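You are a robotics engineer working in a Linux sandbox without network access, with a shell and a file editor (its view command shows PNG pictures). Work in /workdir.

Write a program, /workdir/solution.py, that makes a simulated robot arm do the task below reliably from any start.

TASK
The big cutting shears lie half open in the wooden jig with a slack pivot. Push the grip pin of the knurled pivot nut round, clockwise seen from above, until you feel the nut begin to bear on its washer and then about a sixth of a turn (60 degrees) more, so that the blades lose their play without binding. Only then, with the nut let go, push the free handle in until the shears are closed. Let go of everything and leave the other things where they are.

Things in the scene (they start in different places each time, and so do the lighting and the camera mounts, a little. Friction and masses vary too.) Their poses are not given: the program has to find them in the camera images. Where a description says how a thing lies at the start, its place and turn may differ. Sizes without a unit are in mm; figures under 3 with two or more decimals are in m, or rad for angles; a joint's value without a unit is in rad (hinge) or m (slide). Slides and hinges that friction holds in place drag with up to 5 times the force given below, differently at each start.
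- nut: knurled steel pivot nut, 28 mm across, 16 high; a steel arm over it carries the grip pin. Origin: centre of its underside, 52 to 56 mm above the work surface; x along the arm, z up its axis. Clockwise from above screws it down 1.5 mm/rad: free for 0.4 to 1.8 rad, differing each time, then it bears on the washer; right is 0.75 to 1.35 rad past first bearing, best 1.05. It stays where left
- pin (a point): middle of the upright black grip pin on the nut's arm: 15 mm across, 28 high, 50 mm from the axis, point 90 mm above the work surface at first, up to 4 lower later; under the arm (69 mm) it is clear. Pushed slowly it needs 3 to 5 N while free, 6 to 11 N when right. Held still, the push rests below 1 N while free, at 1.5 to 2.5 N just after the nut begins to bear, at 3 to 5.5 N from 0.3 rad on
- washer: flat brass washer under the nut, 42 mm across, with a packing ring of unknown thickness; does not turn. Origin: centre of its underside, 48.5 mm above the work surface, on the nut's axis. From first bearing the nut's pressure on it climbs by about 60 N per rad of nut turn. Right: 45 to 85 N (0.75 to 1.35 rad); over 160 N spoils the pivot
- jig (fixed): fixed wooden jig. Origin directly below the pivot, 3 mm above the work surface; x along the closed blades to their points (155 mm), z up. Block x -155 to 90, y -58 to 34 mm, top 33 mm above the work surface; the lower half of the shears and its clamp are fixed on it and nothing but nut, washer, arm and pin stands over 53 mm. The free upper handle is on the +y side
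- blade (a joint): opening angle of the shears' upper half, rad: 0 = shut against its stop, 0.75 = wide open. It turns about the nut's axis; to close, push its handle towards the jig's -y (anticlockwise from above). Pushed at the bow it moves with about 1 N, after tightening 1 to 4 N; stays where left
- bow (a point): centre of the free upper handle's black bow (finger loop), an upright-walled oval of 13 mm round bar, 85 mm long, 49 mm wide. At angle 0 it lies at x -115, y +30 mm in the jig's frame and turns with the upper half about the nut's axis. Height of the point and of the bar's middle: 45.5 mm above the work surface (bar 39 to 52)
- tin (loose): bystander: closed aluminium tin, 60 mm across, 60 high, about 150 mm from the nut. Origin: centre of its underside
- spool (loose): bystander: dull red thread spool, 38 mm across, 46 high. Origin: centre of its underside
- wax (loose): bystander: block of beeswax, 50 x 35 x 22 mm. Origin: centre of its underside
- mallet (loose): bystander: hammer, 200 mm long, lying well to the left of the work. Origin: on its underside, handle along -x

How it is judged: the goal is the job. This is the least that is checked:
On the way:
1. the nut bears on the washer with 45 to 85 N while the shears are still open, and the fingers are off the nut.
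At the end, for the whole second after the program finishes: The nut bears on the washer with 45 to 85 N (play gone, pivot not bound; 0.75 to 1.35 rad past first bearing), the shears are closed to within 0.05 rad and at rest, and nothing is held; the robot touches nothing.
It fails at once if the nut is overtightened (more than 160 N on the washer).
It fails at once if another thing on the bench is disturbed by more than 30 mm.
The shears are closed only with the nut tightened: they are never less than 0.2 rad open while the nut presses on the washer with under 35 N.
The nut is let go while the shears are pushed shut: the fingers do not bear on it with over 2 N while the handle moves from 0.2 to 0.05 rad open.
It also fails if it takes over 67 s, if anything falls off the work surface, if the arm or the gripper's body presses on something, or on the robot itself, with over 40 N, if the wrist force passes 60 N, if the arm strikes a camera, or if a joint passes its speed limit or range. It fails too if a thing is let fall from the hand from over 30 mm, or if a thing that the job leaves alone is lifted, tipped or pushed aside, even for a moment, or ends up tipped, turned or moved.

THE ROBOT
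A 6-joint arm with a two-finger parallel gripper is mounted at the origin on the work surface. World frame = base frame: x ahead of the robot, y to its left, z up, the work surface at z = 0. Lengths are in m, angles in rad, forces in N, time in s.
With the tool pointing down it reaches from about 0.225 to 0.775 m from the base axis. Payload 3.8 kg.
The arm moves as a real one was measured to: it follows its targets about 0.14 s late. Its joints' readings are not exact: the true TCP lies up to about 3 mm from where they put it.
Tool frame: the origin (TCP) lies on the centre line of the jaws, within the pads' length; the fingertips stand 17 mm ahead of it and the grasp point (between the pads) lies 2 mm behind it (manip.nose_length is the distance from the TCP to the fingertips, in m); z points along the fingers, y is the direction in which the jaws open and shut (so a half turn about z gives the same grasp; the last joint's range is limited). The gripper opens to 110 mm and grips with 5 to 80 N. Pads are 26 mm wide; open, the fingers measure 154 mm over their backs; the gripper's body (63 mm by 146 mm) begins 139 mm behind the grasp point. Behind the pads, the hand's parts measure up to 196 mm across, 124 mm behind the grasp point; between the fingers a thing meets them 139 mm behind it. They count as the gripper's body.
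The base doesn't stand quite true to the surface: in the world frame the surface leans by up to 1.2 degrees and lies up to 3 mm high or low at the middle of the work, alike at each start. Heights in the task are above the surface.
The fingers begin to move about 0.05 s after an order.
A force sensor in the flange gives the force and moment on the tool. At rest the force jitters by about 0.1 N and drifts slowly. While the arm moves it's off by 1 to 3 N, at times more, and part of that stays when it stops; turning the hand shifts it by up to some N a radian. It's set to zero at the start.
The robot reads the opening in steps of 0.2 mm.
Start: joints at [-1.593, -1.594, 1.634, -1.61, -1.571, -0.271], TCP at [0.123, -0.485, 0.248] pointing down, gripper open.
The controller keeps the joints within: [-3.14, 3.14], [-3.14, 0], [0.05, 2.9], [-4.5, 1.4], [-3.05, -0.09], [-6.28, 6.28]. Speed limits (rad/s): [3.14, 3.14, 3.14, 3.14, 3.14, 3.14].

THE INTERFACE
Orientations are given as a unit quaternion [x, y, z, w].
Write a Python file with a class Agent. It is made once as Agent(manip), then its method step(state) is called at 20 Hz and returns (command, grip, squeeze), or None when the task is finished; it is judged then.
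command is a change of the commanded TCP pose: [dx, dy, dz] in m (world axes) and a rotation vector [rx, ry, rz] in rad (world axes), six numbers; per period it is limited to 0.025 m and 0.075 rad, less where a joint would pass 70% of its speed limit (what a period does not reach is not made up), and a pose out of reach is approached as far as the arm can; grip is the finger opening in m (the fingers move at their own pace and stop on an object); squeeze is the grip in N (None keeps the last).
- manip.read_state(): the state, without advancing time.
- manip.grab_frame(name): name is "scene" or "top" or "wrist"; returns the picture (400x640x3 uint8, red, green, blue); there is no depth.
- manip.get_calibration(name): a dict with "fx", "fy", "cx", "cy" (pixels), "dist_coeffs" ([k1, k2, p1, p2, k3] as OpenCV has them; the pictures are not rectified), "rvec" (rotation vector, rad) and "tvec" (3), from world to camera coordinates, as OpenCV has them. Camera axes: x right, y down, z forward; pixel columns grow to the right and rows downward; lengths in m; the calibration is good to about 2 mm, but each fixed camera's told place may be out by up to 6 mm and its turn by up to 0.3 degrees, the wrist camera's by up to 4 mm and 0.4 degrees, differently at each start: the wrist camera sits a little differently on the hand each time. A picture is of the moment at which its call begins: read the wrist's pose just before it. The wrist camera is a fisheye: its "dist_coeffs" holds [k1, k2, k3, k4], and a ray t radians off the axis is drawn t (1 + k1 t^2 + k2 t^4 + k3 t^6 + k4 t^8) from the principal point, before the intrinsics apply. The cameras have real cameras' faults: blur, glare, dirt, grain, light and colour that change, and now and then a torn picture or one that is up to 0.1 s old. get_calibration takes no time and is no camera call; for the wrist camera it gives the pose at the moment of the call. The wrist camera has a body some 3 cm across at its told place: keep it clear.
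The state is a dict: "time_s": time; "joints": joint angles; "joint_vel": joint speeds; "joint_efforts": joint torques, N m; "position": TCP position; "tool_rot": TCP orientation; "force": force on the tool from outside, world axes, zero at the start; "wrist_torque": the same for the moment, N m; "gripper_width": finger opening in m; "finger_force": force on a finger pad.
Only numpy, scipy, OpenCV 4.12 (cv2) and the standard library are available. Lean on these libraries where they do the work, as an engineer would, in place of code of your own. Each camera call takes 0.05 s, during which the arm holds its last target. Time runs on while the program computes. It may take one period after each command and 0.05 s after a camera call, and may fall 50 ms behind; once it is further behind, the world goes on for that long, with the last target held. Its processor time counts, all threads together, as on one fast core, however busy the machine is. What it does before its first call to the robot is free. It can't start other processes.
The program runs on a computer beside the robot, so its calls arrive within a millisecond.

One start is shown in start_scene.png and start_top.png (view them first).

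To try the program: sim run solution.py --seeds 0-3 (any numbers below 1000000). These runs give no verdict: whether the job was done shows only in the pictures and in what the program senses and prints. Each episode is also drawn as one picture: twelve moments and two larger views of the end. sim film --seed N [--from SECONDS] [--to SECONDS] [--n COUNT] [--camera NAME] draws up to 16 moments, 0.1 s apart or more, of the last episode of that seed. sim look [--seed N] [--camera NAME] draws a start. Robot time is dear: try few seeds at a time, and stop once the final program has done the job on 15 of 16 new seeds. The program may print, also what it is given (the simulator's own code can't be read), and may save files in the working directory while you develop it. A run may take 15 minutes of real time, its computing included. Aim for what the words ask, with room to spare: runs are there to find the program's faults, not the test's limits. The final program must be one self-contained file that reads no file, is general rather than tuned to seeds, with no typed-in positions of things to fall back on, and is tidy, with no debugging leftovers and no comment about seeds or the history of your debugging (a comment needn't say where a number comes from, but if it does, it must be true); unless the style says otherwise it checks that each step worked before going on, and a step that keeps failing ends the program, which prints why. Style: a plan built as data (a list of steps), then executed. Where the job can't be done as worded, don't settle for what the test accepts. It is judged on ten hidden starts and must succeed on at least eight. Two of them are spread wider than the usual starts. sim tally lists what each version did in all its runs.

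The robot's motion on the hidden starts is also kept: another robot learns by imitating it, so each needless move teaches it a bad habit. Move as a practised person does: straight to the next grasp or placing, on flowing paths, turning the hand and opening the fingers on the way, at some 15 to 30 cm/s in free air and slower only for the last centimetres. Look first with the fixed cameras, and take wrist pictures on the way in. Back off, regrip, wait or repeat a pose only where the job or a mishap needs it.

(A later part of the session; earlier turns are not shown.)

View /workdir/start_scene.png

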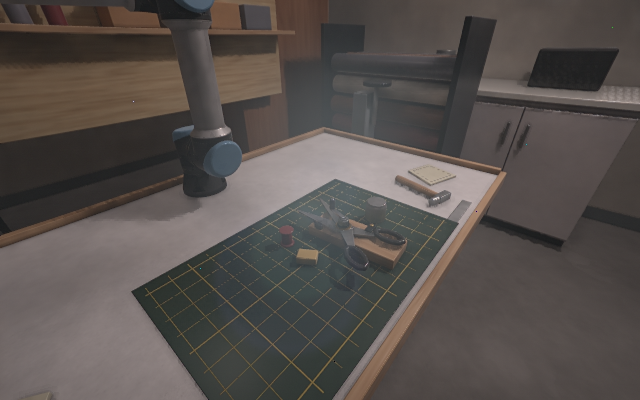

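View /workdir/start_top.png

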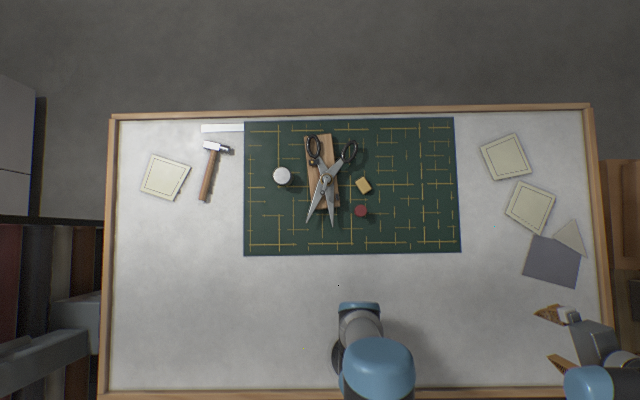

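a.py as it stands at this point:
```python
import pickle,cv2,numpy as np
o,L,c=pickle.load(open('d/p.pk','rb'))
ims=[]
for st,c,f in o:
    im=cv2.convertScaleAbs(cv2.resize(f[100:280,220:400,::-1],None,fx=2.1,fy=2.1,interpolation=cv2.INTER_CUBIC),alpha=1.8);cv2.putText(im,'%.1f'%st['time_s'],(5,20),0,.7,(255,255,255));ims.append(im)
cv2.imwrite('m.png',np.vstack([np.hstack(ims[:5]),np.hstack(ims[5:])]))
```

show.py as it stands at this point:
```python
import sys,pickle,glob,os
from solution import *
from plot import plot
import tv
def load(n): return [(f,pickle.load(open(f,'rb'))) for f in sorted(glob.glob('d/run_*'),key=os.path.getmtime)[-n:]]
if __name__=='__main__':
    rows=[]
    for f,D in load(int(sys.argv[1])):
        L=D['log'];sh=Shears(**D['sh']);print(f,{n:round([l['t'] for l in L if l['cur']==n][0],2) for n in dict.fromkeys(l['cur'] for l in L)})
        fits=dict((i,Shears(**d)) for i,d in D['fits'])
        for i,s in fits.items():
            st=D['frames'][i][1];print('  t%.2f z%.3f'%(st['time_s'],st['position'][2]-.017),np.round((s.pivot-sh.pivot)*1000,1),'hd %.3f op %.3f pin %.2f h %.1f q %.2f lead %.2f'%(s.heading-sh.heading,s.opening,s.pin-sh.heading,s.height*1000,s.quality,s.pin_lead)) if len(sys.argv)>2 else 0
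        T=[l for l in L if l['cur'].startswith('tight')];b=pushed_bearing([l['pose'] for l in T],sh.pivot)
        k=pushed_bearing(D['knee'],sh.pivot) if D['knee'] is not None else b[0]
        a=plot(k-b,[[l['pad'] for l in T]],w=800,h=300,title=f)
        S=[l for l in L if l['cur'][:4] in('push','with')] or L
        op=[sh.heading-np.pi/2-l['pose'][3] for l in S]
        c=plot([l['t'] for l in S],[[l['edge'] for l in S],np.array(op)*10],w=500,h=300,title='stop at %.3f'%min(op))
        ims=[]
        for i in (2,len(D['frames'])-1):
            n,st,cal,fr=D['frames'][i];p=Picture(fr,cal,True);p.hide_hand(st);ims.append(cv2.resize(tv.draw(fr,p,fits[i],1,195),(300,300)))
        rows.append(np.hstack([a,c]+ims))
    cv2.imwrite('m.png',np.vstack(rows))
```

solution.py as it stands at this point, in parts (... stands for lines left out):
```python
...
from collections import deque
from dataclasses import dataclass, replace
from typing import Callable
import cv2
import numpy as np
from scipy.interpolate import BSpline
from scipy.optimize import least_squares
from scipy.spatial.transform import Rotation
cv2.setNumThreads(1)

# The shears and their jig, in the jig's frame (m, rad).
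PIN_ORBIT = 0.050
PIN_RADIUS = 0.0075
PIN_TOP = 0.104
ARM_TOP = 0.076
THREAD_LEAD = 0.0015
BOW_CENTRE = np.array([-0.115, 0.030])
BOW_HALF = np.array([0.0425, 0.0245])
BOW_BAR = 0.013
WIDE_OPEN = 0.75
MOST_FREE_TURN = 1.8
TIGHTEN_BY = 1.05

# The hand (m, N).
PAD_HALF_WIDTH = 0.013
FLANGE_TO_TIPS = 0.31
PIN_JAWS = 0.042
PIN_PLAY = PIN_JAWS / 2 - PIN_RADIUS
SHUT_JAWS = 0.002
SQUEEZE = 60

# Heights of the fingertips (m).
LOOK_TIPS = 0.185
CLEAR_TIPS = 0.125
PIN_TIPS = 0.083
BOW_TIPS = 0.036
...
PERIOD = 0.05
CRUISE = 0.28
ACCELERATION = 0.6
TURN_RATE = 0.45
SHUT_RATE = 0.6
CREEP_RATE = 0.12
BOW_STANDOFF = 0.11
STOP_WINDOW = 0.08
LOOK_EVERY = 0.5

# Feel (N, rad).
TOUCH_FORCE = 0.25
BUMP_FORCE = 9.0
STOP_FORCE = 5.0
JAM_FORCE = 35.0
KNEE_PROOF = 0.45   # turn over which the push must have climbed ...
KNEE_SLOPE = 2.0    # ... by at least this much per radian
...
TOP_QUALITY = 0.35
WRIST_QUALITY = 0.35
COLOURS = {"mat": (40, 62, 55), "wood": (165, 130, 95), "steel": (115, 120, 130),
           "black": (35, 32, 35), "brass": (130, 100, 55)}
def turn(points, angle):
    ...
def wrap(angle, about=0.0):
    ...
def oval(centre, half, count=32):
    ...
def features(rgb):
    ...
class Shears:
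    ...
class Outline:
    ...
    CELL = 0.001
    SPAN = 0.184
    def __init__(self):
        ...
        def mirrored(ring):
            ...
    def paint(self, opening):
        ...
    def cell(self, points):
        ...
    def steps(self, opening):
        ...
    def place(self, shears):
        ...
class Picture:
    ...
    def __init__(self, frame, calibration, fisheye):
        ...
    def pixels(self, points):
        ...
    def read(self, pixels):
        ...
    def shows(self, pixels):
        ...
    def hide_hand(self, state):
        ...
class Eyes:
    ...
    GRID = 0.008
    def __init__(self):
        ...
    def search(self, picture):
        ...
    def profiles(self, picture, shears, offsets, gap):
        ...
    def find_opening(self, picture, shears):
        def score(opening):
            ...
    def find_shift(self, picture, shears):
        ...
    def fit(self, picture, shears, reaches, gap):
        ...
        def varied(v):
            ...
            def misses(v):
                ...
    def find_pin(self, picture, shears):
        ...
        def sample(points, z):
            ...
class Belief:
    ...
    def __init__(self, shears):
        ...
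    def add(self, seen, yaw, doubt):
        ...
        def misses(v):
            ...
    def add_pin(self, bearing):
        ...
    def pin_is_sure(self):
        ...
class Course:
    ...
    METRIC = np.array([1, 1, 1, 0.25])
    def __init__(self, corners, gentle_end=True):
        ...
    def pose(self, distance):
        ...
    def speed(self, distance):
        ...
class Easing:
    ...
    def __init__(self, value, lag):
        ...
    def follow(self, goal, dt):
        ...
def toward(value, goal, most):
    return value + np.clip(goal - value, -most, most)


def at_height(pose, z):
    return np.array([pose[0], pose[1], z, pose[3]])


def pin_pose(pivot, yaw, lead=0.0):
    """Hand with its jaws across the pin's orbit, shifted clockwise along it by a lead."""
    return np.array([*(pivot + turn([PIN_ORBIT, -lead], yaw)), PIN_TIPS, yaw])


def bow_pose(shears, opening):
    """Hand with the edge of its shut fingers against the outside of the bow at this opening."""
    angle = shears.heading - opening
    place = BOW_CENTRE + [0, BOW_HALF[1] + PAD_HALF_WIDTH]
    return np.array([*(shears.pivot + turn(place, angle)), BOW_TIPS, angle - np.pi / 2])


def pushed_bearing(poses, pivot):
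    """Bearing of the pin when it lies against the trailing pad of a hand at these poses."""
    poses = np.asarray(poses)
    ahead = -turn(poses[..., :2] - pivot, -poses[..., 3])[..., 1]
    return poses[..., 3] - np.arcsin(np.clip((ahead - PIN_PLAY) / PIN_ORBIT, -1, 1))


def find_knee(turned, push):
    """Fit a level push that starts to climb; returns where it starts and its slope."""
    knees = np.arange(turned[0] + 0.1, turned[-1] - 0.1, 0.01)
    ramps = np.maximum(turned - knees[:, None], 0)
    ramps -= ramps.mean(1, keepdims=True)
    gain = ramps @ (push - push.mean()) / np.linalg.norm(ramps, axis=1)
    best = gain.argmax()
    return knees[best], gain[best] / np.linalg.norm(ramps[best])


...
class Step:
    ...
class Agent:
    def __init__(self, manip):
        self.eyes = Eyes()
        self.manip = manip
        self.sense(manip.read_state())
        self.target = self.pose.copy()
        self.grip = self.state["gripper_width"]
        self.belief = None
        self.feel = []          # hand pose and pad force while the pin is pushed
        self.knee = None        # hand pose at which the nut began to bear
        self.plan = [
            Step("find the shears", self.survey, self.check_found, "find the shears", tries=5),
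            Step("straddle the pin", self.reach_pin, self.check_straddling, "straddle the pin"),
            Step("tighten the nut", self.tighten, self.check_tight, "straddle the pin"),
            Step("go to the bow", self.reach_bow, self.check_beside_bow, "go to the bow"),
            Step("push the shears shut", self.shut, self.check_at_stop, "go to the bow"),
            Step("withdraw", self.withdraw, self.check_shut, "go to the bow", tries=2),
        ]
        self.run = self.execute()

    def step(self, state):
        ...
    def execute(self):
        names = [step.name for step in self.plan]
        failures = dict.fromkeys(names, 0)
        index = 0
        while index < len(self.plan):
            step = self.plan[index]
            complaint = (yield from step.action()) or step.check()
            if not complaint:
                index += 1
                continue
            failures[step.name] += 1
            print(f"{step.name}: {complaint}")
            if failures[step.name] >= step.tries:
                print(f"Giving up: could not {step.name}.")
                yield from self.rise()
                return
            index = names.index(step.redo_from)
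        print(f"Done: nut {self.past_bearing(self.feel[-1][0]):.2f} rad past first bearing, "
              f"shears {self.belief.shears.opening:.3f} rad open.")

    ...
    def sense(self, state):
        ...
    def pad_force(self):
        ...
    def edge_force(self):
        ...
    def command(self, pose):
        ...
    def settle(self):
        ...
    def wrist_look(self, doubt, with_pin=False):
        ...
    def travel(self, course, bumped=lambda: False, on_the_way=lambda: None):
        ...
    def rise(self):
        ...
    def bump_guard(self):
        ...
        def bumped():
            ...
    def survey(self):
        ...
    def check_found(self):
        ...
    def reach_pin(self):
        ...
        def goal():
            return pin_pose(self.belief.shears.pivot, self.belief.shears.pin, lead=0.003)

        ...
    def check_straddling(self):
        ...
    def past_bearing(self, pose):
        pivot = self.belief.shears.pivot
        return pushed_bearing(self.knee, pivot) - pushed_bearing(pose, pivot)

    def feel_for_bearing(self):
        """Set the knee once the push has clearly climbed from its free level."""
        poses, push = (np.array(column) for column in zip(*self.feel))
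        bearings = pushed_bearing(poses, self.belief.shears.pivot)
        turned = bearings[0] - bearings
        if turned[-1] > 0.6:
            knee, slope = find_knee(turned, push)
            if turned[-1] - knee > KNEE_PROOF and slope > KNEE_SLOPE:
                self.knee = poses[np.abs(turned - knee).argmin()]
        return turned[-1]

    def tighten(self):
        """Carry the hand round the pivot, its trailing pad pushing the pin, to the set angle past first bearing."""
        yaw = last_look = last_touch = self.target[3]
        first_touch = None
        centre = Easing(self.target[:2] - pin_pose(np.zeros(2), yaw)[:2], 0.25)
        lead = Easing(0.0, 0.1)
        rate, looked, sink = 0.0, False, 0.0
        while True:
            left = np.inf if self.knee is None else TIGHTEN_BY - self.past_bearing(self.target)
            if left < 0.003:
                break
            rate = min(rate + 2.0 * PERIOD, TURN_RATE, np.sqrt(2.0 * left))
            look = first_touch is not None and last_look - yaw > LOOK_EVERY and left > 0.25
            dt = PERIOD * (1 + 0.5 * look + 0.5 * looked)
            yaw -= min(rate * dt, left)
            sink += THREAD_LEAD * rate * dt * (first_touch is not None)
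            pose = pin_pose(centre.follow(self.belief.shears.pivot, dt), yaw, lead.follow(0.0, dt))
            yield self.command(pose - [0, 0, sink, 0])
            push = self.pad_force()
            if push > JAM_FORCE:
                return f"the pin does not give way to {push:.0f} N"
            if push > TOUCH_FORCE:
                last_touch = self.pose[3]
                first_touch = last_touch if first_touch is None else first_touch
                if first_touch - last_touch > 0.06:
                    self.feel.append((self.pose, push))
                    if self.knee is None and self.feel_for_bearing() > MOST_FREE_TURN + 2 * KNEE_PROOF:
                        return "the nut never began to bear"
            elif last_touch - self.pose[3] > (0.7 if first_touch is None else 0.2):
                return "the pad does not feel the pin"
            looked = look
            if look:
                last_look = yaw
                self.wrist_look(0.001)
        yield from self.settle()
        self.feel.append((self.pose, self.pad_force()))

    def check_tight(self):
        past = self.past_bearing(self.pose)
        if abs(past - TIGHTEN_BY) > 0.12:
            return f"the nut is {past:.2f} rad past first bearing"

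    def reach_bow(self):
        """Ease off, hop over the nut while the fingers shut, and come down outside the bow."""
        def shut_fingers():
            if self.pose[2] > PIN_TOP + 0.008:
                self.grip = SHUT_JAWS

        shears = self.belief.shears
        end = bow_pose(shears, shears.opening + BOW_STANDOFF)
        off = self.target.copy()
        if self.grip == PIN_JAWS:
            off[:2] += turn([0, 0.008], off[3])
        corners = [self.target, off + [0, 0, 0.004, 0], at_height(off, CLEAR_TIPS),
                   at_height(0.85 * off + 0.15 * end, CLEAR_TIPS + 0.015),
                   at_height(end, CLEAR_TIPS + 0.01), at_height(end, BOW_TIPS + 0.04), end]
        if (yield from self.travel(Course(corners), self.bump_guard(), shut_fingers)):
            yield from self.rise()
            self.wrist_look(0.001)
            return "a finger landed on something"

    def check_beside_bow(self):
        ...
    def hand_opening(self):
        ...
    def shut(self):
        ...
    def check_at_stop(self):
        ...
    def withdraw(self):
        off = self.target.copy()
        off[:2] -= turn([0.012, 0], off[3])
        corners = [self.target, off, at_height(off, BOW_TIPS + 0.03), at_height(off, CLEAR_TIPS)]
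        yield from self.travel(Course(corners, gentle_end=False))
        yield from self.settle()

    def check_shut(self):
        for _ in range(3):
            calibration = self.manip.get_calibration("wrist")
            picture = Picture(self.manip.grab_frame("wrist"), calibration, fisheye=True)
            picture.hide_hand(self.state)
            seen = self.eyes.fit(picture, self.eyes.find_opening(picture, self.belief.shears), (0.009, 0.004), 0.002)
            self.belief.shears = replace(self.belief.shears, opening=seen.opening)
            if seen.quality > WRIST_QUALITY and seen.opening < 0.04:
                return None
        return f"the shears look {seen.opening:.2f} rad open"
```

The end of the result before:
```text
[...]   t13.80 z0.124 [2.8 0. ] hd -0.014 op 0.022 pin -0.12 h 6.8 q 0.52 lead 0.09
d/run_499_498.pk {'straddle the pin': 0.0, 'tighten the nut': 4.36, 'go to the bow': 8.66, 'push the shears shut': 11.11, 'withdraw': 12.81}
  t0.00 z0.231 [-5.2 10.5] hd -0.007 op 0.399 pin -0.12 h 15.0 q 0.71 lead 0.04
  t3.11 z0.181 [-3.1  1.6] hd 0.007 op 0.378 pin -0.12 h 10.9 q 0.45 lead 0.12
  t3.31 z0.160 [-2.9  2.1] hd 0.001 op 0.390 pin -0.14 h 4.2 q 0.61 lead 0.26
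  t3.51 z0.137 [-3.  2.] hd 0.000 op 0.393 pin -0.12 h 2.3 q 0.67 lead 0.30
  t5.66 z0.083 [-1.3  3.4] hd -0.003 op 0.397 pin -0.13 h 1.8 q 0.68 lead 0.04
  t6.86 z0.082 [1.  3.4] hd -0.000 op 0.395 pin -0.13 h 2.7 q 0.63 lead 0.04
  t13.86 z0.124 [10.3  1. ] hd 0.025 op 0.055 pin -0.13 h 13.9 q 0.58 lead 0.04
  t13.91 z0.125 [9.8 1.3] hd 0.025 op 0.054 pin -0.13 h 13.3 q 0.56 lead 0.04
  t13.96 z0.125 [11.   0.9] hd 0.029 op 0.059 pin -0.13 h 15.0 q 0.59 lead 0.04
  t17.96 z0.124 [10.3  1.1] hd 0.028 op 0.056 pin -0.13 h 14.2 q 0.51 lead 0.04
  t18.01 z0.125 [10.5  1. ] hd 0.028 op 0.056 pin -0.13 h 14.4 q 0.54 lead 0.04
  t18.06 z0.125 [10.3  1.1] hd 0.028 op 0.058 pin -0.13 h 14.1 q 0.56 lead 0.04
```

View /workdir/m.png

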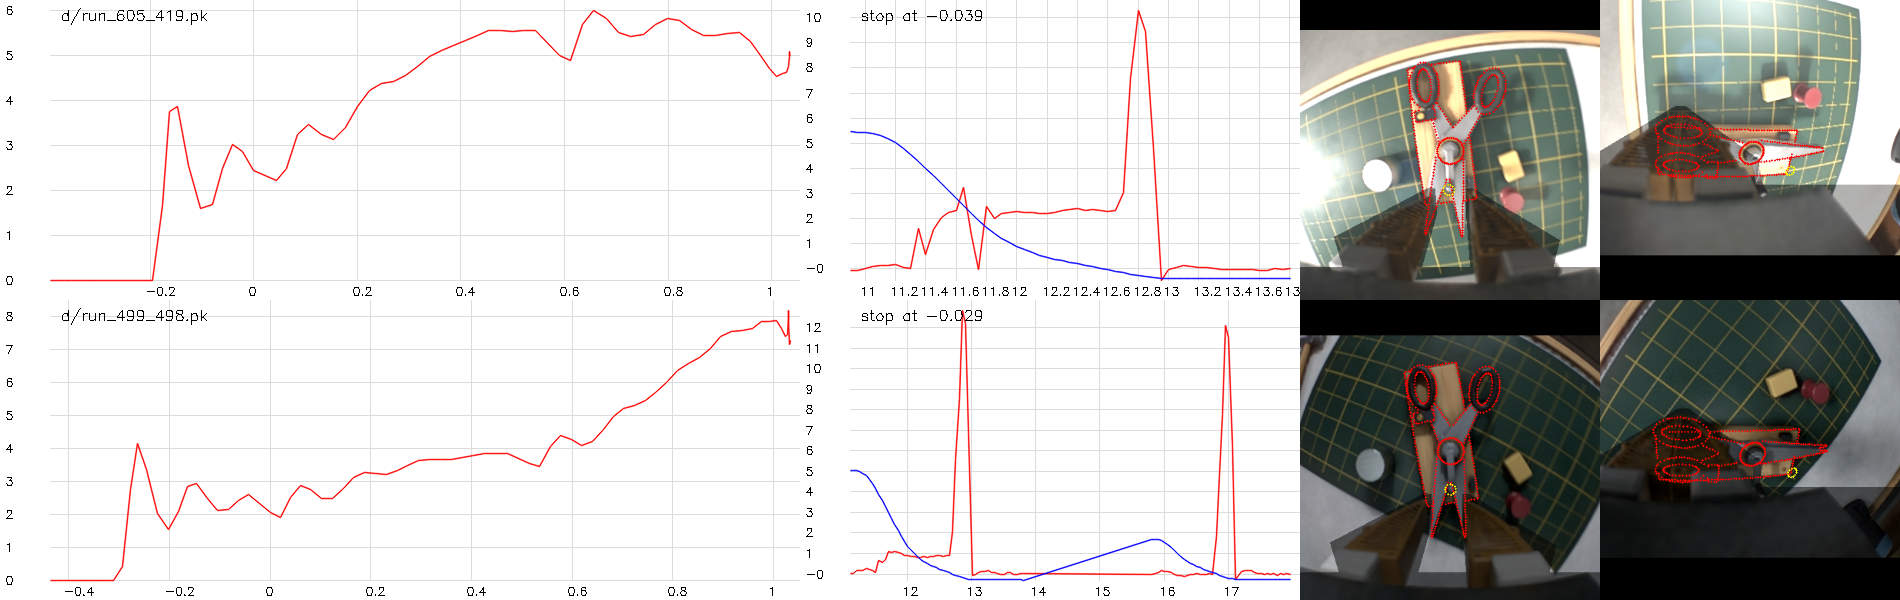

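```bash
cd /workdir; cat > a.py <<'E'
from show import *
rows=[]
for f,D in load(2):
    sh=Shears(**D['sh']);T=[l for l in D['log'] if l['cur'].startswith('tight')];P=np.array([l['pose'] for l in T])
    rel=turn(P[:,:2]-sh.pivot,-P[:,3])*1000-[50,0]
    rows.append(plot([l['t'] for l in T],[[l['pad'] for l in T],[l['edge'] for l in T],[l['F'][2] for l in T],rel[:,0],rel[:,1],-(P[:,3]-sh.heading)],title='pad red, radial blue, Fz green, rel r black, rel t magenta, yaw'))
o,L,c=pickle.load(open('d/p.pk','rb'));L=L[90:270]
M=np.array([Rotation.from_quat(s['tool_rot']).inv().apply(s['wrist_torque']) for s,a in L])/.31
yaw=np.array([np.arctan2(*Rotation.from_quat(s['tool_rot']).apply([1,0,0])[1::-1]) for s,a in L])
rows.append(plot([s['time_s'] for s,a in L],[[2*s['finger_force'] for s,a in L],-M[:,1],[s['force'][2] for s,a in L],M[:,0],M[:,2]*31,-wrap(yaw-3.767)]))
cv2.imwrite('m.png',np.vstack(rows))
E
python3 a.py
```

View /workdir/m.png

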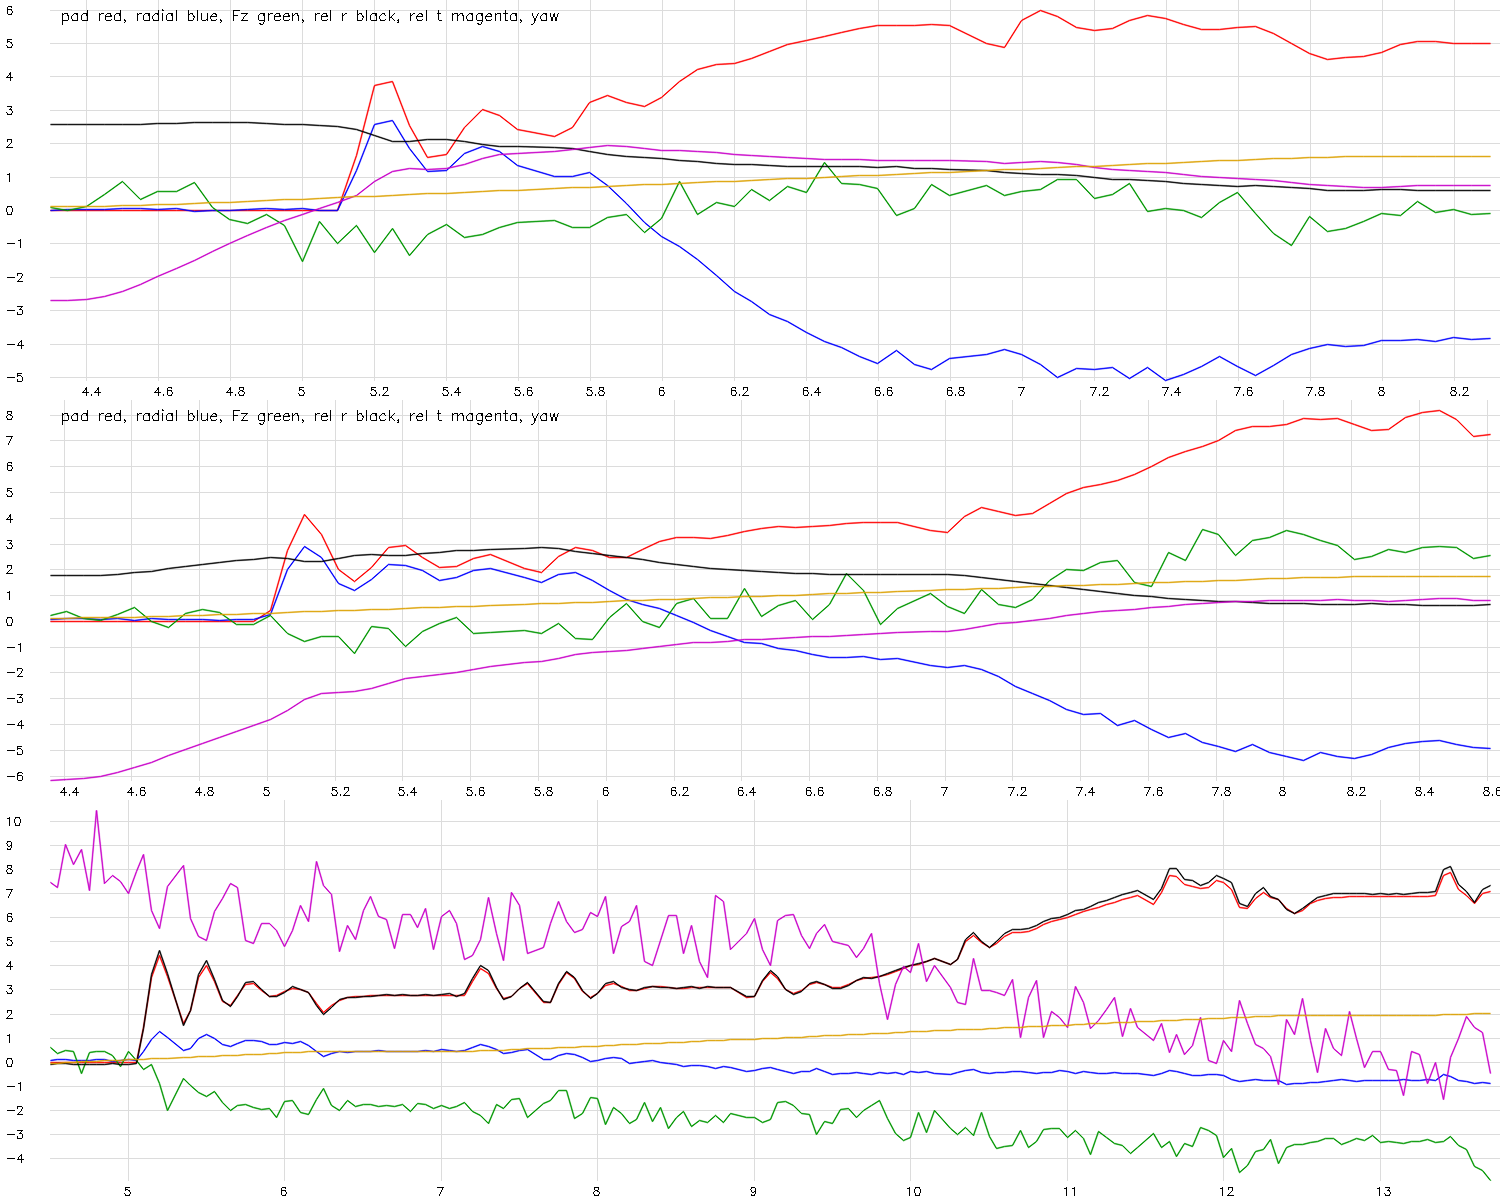

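```bash
cd /workdir; python3 - <<'E'
s=open('solution.py').read()
def rep(a,b):
    global s
    assert s.count(a)==1,a
    s=s.replace(a,b)
def between(a,b,new):
    global s
    i=s.index(a);j=s.index(b,i) if b else len(s);s=s[:i]+new+s[j:]
between("def pin_pose","def bow_pose",'''def pin_pose(pivot, yaw):
    """Hand on the pin's orbit. The trailing pad's plane passes through the pivot, so that
    friction on the pad puts no moment on the nut and the pad's force is the turning force."""
    return np.array([*(pivot + turn([PIN_ORBIT - 0.001, -PIN_JAWS / 2], yaw)), PIN_TIPS, yaw])


''')
between("def pushed_bearing","def find_knee",'''def pad_offset(poses, pivot):
    """How far the trailing pad's plane lies ahead of the pivot."""
    return -turn(poses[..., :2] - pivot, -poses[..., 3])[..., 1] - PIN_JAWS / 2


def pushed_bearing(poses, pivot):
    """Bearing of the pin when it lies against the trailing pad of a hand at these poses."""
    return poses[..., 3] - np.arcsin((pad_offset(poses, pivot) + PIN_RADIUS) / PIN_ORBIT)


''')
rep("PIN_PLAY = PIN_JAWS / 2 - PIN_RADIUS\n","")
rep("MOST_FREE_TURN = 1.8\n","LEAST_FREE_TURN = 0.4\nMOST_FREE_TURN = 1.8\n")
rep("LOOK_EVERY = 0.5\n","LOOK_EVERY = 0.5\nPIN_STANDOFF = 0.40\n")
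rep("np.arange(turned[0] + 0.1,","np.arange(LEAST_FREE_TURN - 0.2,")
rep("self.belief.shears.pin, lead=0.003)","self.belief.shears.pin + PIN_STANDOFF)")
rep('''        poses, push = (np.array(column) for column in zip(*self.feel))
        bearings = pushed_bearing(poses, self.belief.shears.pivot)
''','''        pivot = self.belief.shears.pivot
        poses, push, rub = (np.array(column) for column in zip(*self.feel))
        push = push - rub * pad_offset(poses, pivot) / PIN_ORBIT
        bearings = pushed_bearing(poses, pivot)
''')
rep("        lead = Easing(0.0, 0.1)\n        rate, looked, sink = 0.0, False, 0.0\n","        rate, looked = 0.0, False\n")
between("            sink +=","            push = self.pad_force()","            yield self.command(pin_pose(centre.follow(self.belief.shears.pivot, dt), yaw))\n")
rep("self.feel.append((self.pose, push))","self.feel.append((self.pose, push, self.edge_force()))")
rep("        self.feel.append((self.pose, self.pad_force()))\n","        self.tightened = self.past_bearing(self.pose)\n")
rep("THREAD_LEAD = 0.0015\n","")
rep("# hand pose and pad force while","# hand pose, pad force and friction along the pad while")
rep("began to bear\n        self.plan","began to bear\n        self.tightened = 0.0    # turn of the nut past that\n        self.plan")
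between("        past = self.past_bearing(self.pose)","    def reach_bow",'''        if abs(self.tightened - TIGHTEN_BY) > 0.12:
            return f"the nut is {self.tightened:.2f} rad past first bearing"

''')
between('        print(f"Done','    # Sensing','''        print(f"Done: the nut is {self.tightened:.2f} rad past first bearing and the shears are at their stop.")

''')
rep('self.check_shut, "go to the bow", tries=2)','self.check_clear, "withdraw", tries=2)')
between("    def check_shut",None,'''    def check_clear(self):
        if self.pose[2] < CLEAR_TIPS - 0.01:
            return "the hand is not clear of the work"
''')
open('solution.py','w').write(s)
E
cat > backtail.py <<'E'
_B2=Agent
class Agent(_B2):
    def execute(s):
        yield from super().execute()
        # look from above, then turn the nut back
        s.cur='dev'; c=s.belief.shears.pivot; s.grip=PIN_JAWS
        pin=pushed_bearing(s.knee,c)-s.tightened
        def P(y): return np.array([*(c+turn([.049,PIN_JAWS/2],y)),PIN_TIPS,y])
        y=pin-.40
        yield from s.travel(Course([s.target,at_height(P(y),.14)]))
        yield from s.settle()
        cal=s.manip.get_calibration('wrist');p=Picture(s.manip.grab_frame('wrist'),cal,True);p.hide_hand(s.state)
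        r=s.eyes.find_pin(p,s.eyes.fit(p,s.eyes.find_opening(p,s.belief.shears),(.009,.004),.002));print('seen opening %.3f pin minus expected %.3f'%(r.opening,wrap(r.pin-pin)))
        yield from s.travel(Course([s.target,P(y)]))
        s.cur='back'
        for i in range(80):
            y+=.45*.05; yield s.command(P(y))
E
python3 - <<'E'
s=open('show.py').read()
s=s.replace("        a=plot(k-b,[[l['pad'] for l in T]],w=800,h=300,title=f)","""        PP=np.array([l['pose'] for l in T]);pad=np.array([l['pad'] for l in T]);e=np.array([l['edge'] for l in T])
        ys=[pad-e*pad_offset(PP,sh.pivot)/.05,e/4]
        B=[l for l in L if l['cur']=='back']
        if B:
            Q=np.array([l['pose'] for l in B]);bb=Q[:,3]+np.arcsin((turn(Q[:,:2]-sh.pivot,-Q[:,3])[:,1]-.021+.0075)/.05)
            ys.append(np.interp(k-b,(k-bb)[::-1],[l['pad'] for l in B][::-1],left=0))
        a=plot(k-b,ys,w=800,h=300,title=f)""")
open('show.py','w').write(s)
E
cat solution.py devtail.py backtail.py > dev.py; sim run dev.py --seeds 1-4; python3 show.py 4
```

View /workdir/m.png

```text
seed 1: ran (24.25 s, 0.2 s of it while the program computed)
  peaks (forces smoothed over 0.04 s; joint_speed as a share of its limit): {'wrist_N': 9.44, 'joint_speed': 0.31}
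  printed:
    Done: the nut is 1.03 rad past first bearing and the shears are at their stop.
    seen opening -0.013 pin minus expected 0.083
    tag 499_497
seed 2: ran (25.45 s, 0.2 s of it while the program computed)
  peaks (forces smoothed over 0.04 s; joint_speed as a share of its limit): {'wrist_N': 11.73, 'joint_speed': 0.36}
  printed:
    Done: the nut is 1.02 rad past first bearing and the shears are at their stop.
    seen opening 0.030 pin minus expected 0.045
    tag 606_419
seed 3: ran (26.72 s, 0.22 s of it while the program computed)
  peaks (forces smoothed over 0.04 s; joint_speed as a share of its limit): {'wrist_N': 10.74, 'joint_speed': 0.36}
  printed:
    Done: the nut is 1.03 rad past first bearing and the shears are at their stop.
    seen opening 0.028 pin minus expected 0.043
    tag 484_544
seed 4: ran (24.12 s, 0.17 s of it while the program computed)
  peaks (forces smoothed over 0.04 s; joint_speed as a share of its limit): {'wrist_N': 14.63, 'joint_speed': 0.36}
  printed:
    Done: the nut is 1.02 rad past first bearing and the shears are at their stop.
    seen opening -0.002 pin minus expected 0.090
    tag 580_501
seed 1 drawn, picture: /workdir/pics/film_12_1.png
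seed 2 drawn, picture: /workdir/pics/film_12_2.png
seed 3 drawn, picture: /workdir/pics/film_12_3.png
seed 4 drawn, picture: /workdir/pics/film_12_4.png
4 run
d/run_580_501.pk {'straddle the pin': 0.0, 'tighten the nut': 4.47, 'go to the bow': 10.12, 'push the shears shut': 12.47, 'withdraw': 14.22, 'dev': 15.27, 'back': 18.82}
Traceback (most recent call last):
  File "/workdir/show.py", line 13, in <module>
    T=[l for l in L if l['cur'].startswith('tight')];b=pushed_bearing([l['pose'] for l in T],sh.pivot)
                                                       ~~~~~~~~~~~~~~^^^^^^^^^^^^^^^^^^^^^^^^^^^^^^^^^
  File "/workdir/solution.py", line 421, in pushed_bearing
    return poses[..., 3] - np.arcsin((pad_offset(poses, pivot) + PIN_RADIUS) / PIN_ORBIT)
           ~~~~~^^^^^^^^
TypeError: list indices must be integers or slices, not tuple
```

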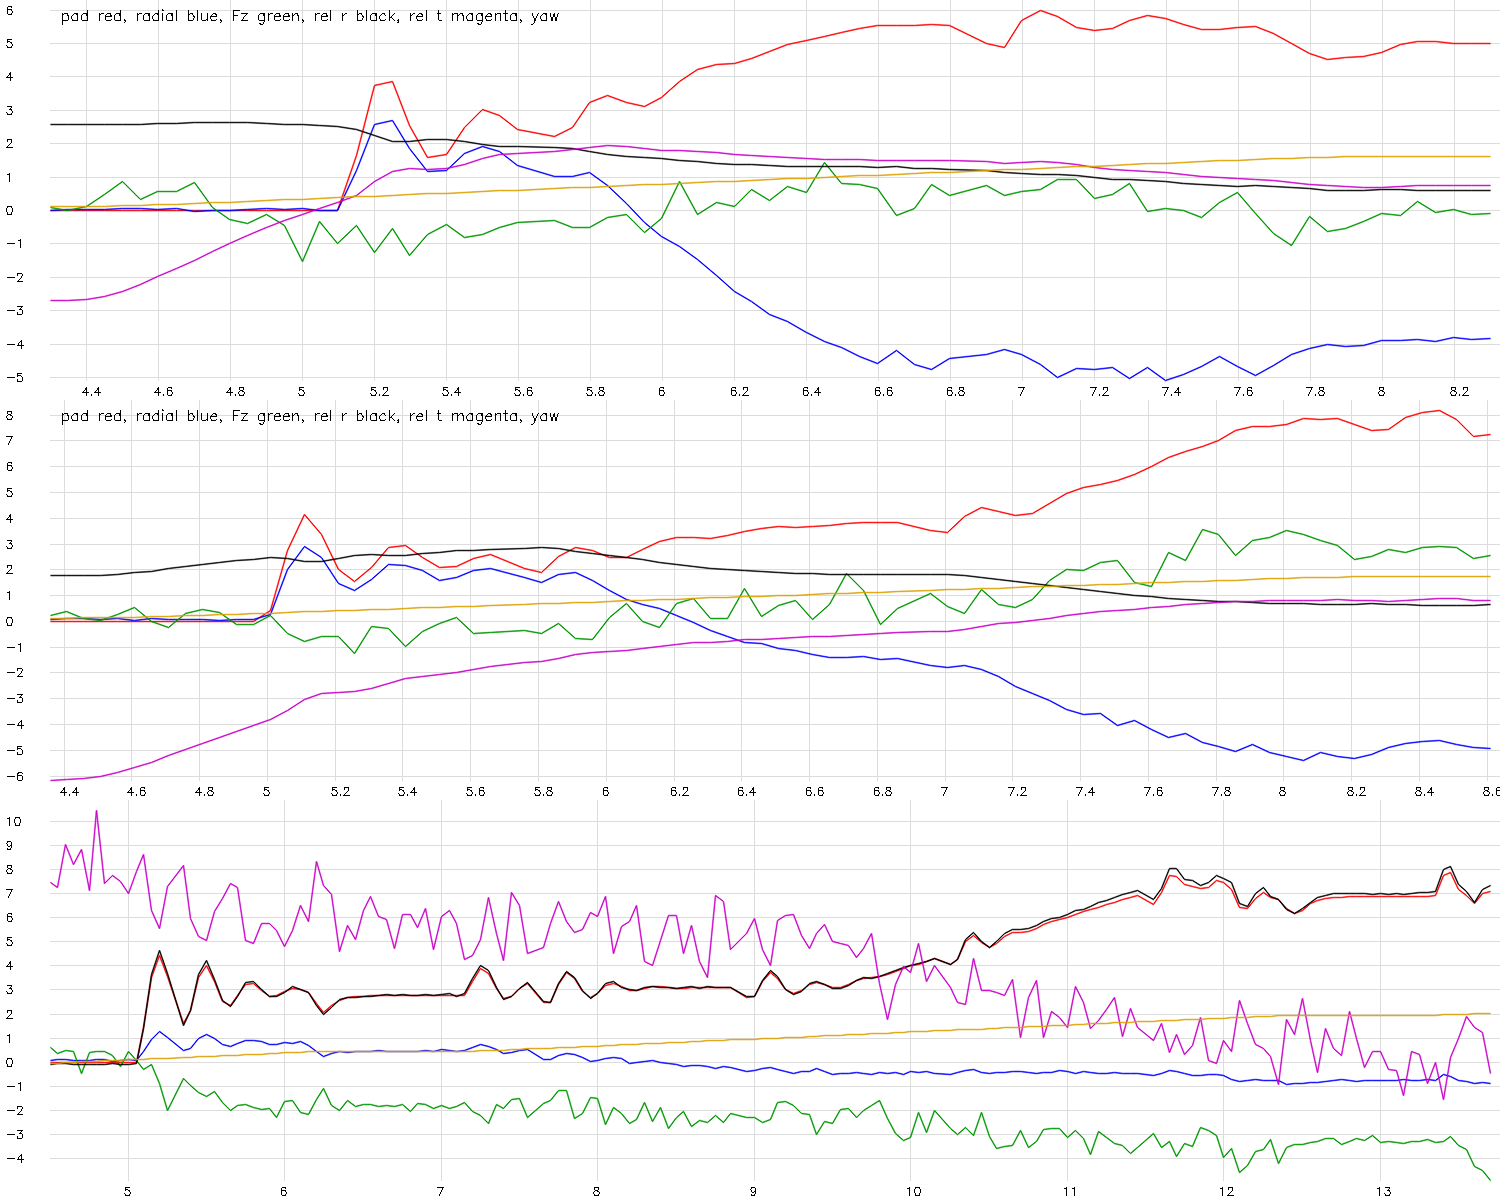

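```bash
cd /workdir; sed -i "s/pushed_bearing(\[l\['pose'\] for l in T\],/pushed_bearing(np.array([l['pose'] for l in T]),/" show.py; python3 show.py 4 v
```

View /workdir/m.png

```text
d/run_580_501.pk {'straddle the pin': 0.0, 'tighten the nut': 4.47, 'go to the bow': 10.12, 'push the shears shut': 12.47, 'withdraw': 14.22, 'dev': 15.27, 'back': 18.82}
  t0.00 z0.231 [-7.   1.4] hd -0.021 op 0.387 pin -0.27 h 15.0 q 0.65 lead 0.16
  t3.02 z0.180 [1.7 3.6] hd 0.000 op 0.402 pin -0.20 h -0.2 q 0.43 lead 0.23
  t3.22 z0.159 [1.6 2.1] hd 0.005 op 0.397 pin -0.25 h -0.1 q 0.47 lead 0.21
  t3.42 z0.136 [1.  1.4] hd -0.001 op 0.386 pin -0.27 h 0.7 q 0.59 lead 0.30
  t5.77 z0.083 [1.7 0.4] hd -0.000 op 0.395 pin -0.26 h -0.6 q 0.66 lead 0.16
  t6.97 z0.083 [ 1.5 -1.1] hd 0.006 op 0.390 pin -0.26 h -0.4 q 0.62 lead 0.16
  t8.17 z0.082 [ 1.3 -1.2] hd -0.001 op 0.389 pin -0.26 h -0.8 q 0.57 lead 0.16
  t17.67 z0.140 [ 0.9 -1.2] hd 0.004 op -0.002 pin -2.12 h 4.2 q 0.64 lead 0.08
d/run_499_497.pk {'straddle the pin': 0.0, 'tighten the nut': 4.55, 'go to the bow': 10.35, 'push the shears shut': 12.7, 'withdraw': 14.4, 'dev': 15.45, 'back': 18.95}
  t0.00 z0.231 [-5.3 11.3] hd -0.008 op 0.399 pin -0.12 h 15.0 q 0.71 lead 0.04
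  t3.35 z0.177 [-4.1  2. ] hd 0.005 op 0.383 pin -0.12 h 7.3 q 0.51 lead 0.21
  t3.55 z0.156 [-4.2  1.7] hd -0.001 op 0.386 pin -0.12 h 4.6 q 0.64 lead 0.15
  t3.75 z0.134 [-4.1  1.5] hd -0.002 op 0.392 pin -0.12 h 3.3 q 0.66 lead 0.18
  t5.85 z0.083 [-3.   3.1] hd -0.003 op 0.394 pin -0.12 h 1.9 q 0.70 lead 0.04
  t7.05 z0.083 [-0.6  4. ] hd 0.003 op 0.395 pin -0.12 h 2.4 q 0.70 lead 0.04
  t8.25 z0.083 [1.7 4.2] hd 0.001 op 0.396 pin -0.12 h 2.3 q 0.62 lead 0.04
  t17.80 z0.140 [5.  1.1] hd 0.008 op -0.013 pin -2.04 h 8.5 q 0.65 lead 0.09
d/run_606_419.pk {'straddle the pin': 0.0, 'tighten the nut': 4.3, 'go to the bow': 11.05, 'push the shears shut': 13.4, 'withdraw': 15.3, 'dev': 16.35, 'back': 20.15}
  t0.00 z0.231 [4.3 3.5] hd -0.005 op 0.446 pin -0.10 h 15.0 q 0.51 lead 0.09
  t3.05 z0.180 [-3.2 -1.2] hd 0.012 op 0.427 pin -0.12 h 13.6 q 0.37 lead 0.10
  t3.25 z0.159 [-3.  -0.6] hd 0.000 op 0.434 pin -0.10 h 5.9 q 0.56 lead 0.11
  t3.45 z0.136 [-3.  -0.4] hd -0.000 op 0.439 pin -0.10 h 4.3 q 0.66 lead 0.18
  t5.60 z0.083 [-2.8  0.8] hd -0.000 op 0.445 pin -0.10 h 2.7 q 0.69 lead 0.09
  t6.80 z0.083 [-2.  2.] hd 0.002 op 0.445 pin -0.10 h 2.2 q 0.68 lead 0.09
  t8.00 z0.083 [-0.6  2.8] hd 0.000 op 0.441 pin -0.10 h 2.2 q 0.64 lead 0.09
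  t9.20 z0.082 [1.  2.8] hd -0.002 op 0.439 pin -0.10 h 2.4 q 0.58 lead 0.09
  t19.00 z0.140 [3.6 1.4] hd -0.005 op 0.030 pin -2.50 h 4.8 q 0.61 lead 0.14
d/run_484_544.pk {'straddle the pin': 0.0, 'tighten the nut': 4.52, 'go to the bow': 11.82, 'push the shears shut': 14.27, 'withdraw': 16.27, 'dev': 17.32, 'back': 21.42}
  t0.00 z0.231 [-0.  -2.3] hd -0.007 op 0.522 pin -0.15 h 15.0 q 0.66 lead 0.10
  t3.27 z0.178 [-1.4  2.3] hd 0.000 op 0.500 pin -0.12 h 7.1 q 0.37 lead 0.09
  t3.47 z0.157 [-1.7  1.8] hd -0.001 op 0.503 pin -0.12 h 4.8 q 0.44 lead 0.03
  t3.67 z0.134 [-1.5  1.7] hd -0.000 op 0.511 pin -0.12 h 3.5 q 0.55 lead 0.16
  t5.82 z0.083 [-0.3  1.3] hd 0.003 op 0.517 pin -0.12 h 2.8 q 0.63 lead 0.10
  t7.02 z0.083 [0.5 0.7] hd 0.010 op 0.519 pin -0.12 h 3.1 q 0.59 lead 0.10
  t8.22 z0.083 [1.  0.2] hd 0.011 op 0.518 pin -0.12 h 2.8 q 0.58 lead 0.10
  t9.42 z0.083 [1.4 0.4] hd -0.003 op 0.509 pin -0.12 h 3.2 q 0.54 lead 0.10
  t10.62 z0.082 [ 1.3 -0.2] hd -0.007 op 0.506 pin -0.12 h 3.9 q 0.55 lead 0.10
  t20.27 z0.140 [0.9 0.4] hd 0.006 op 0.028 pin -2.85 h 7.0 q 0.65 lead 0.03
```

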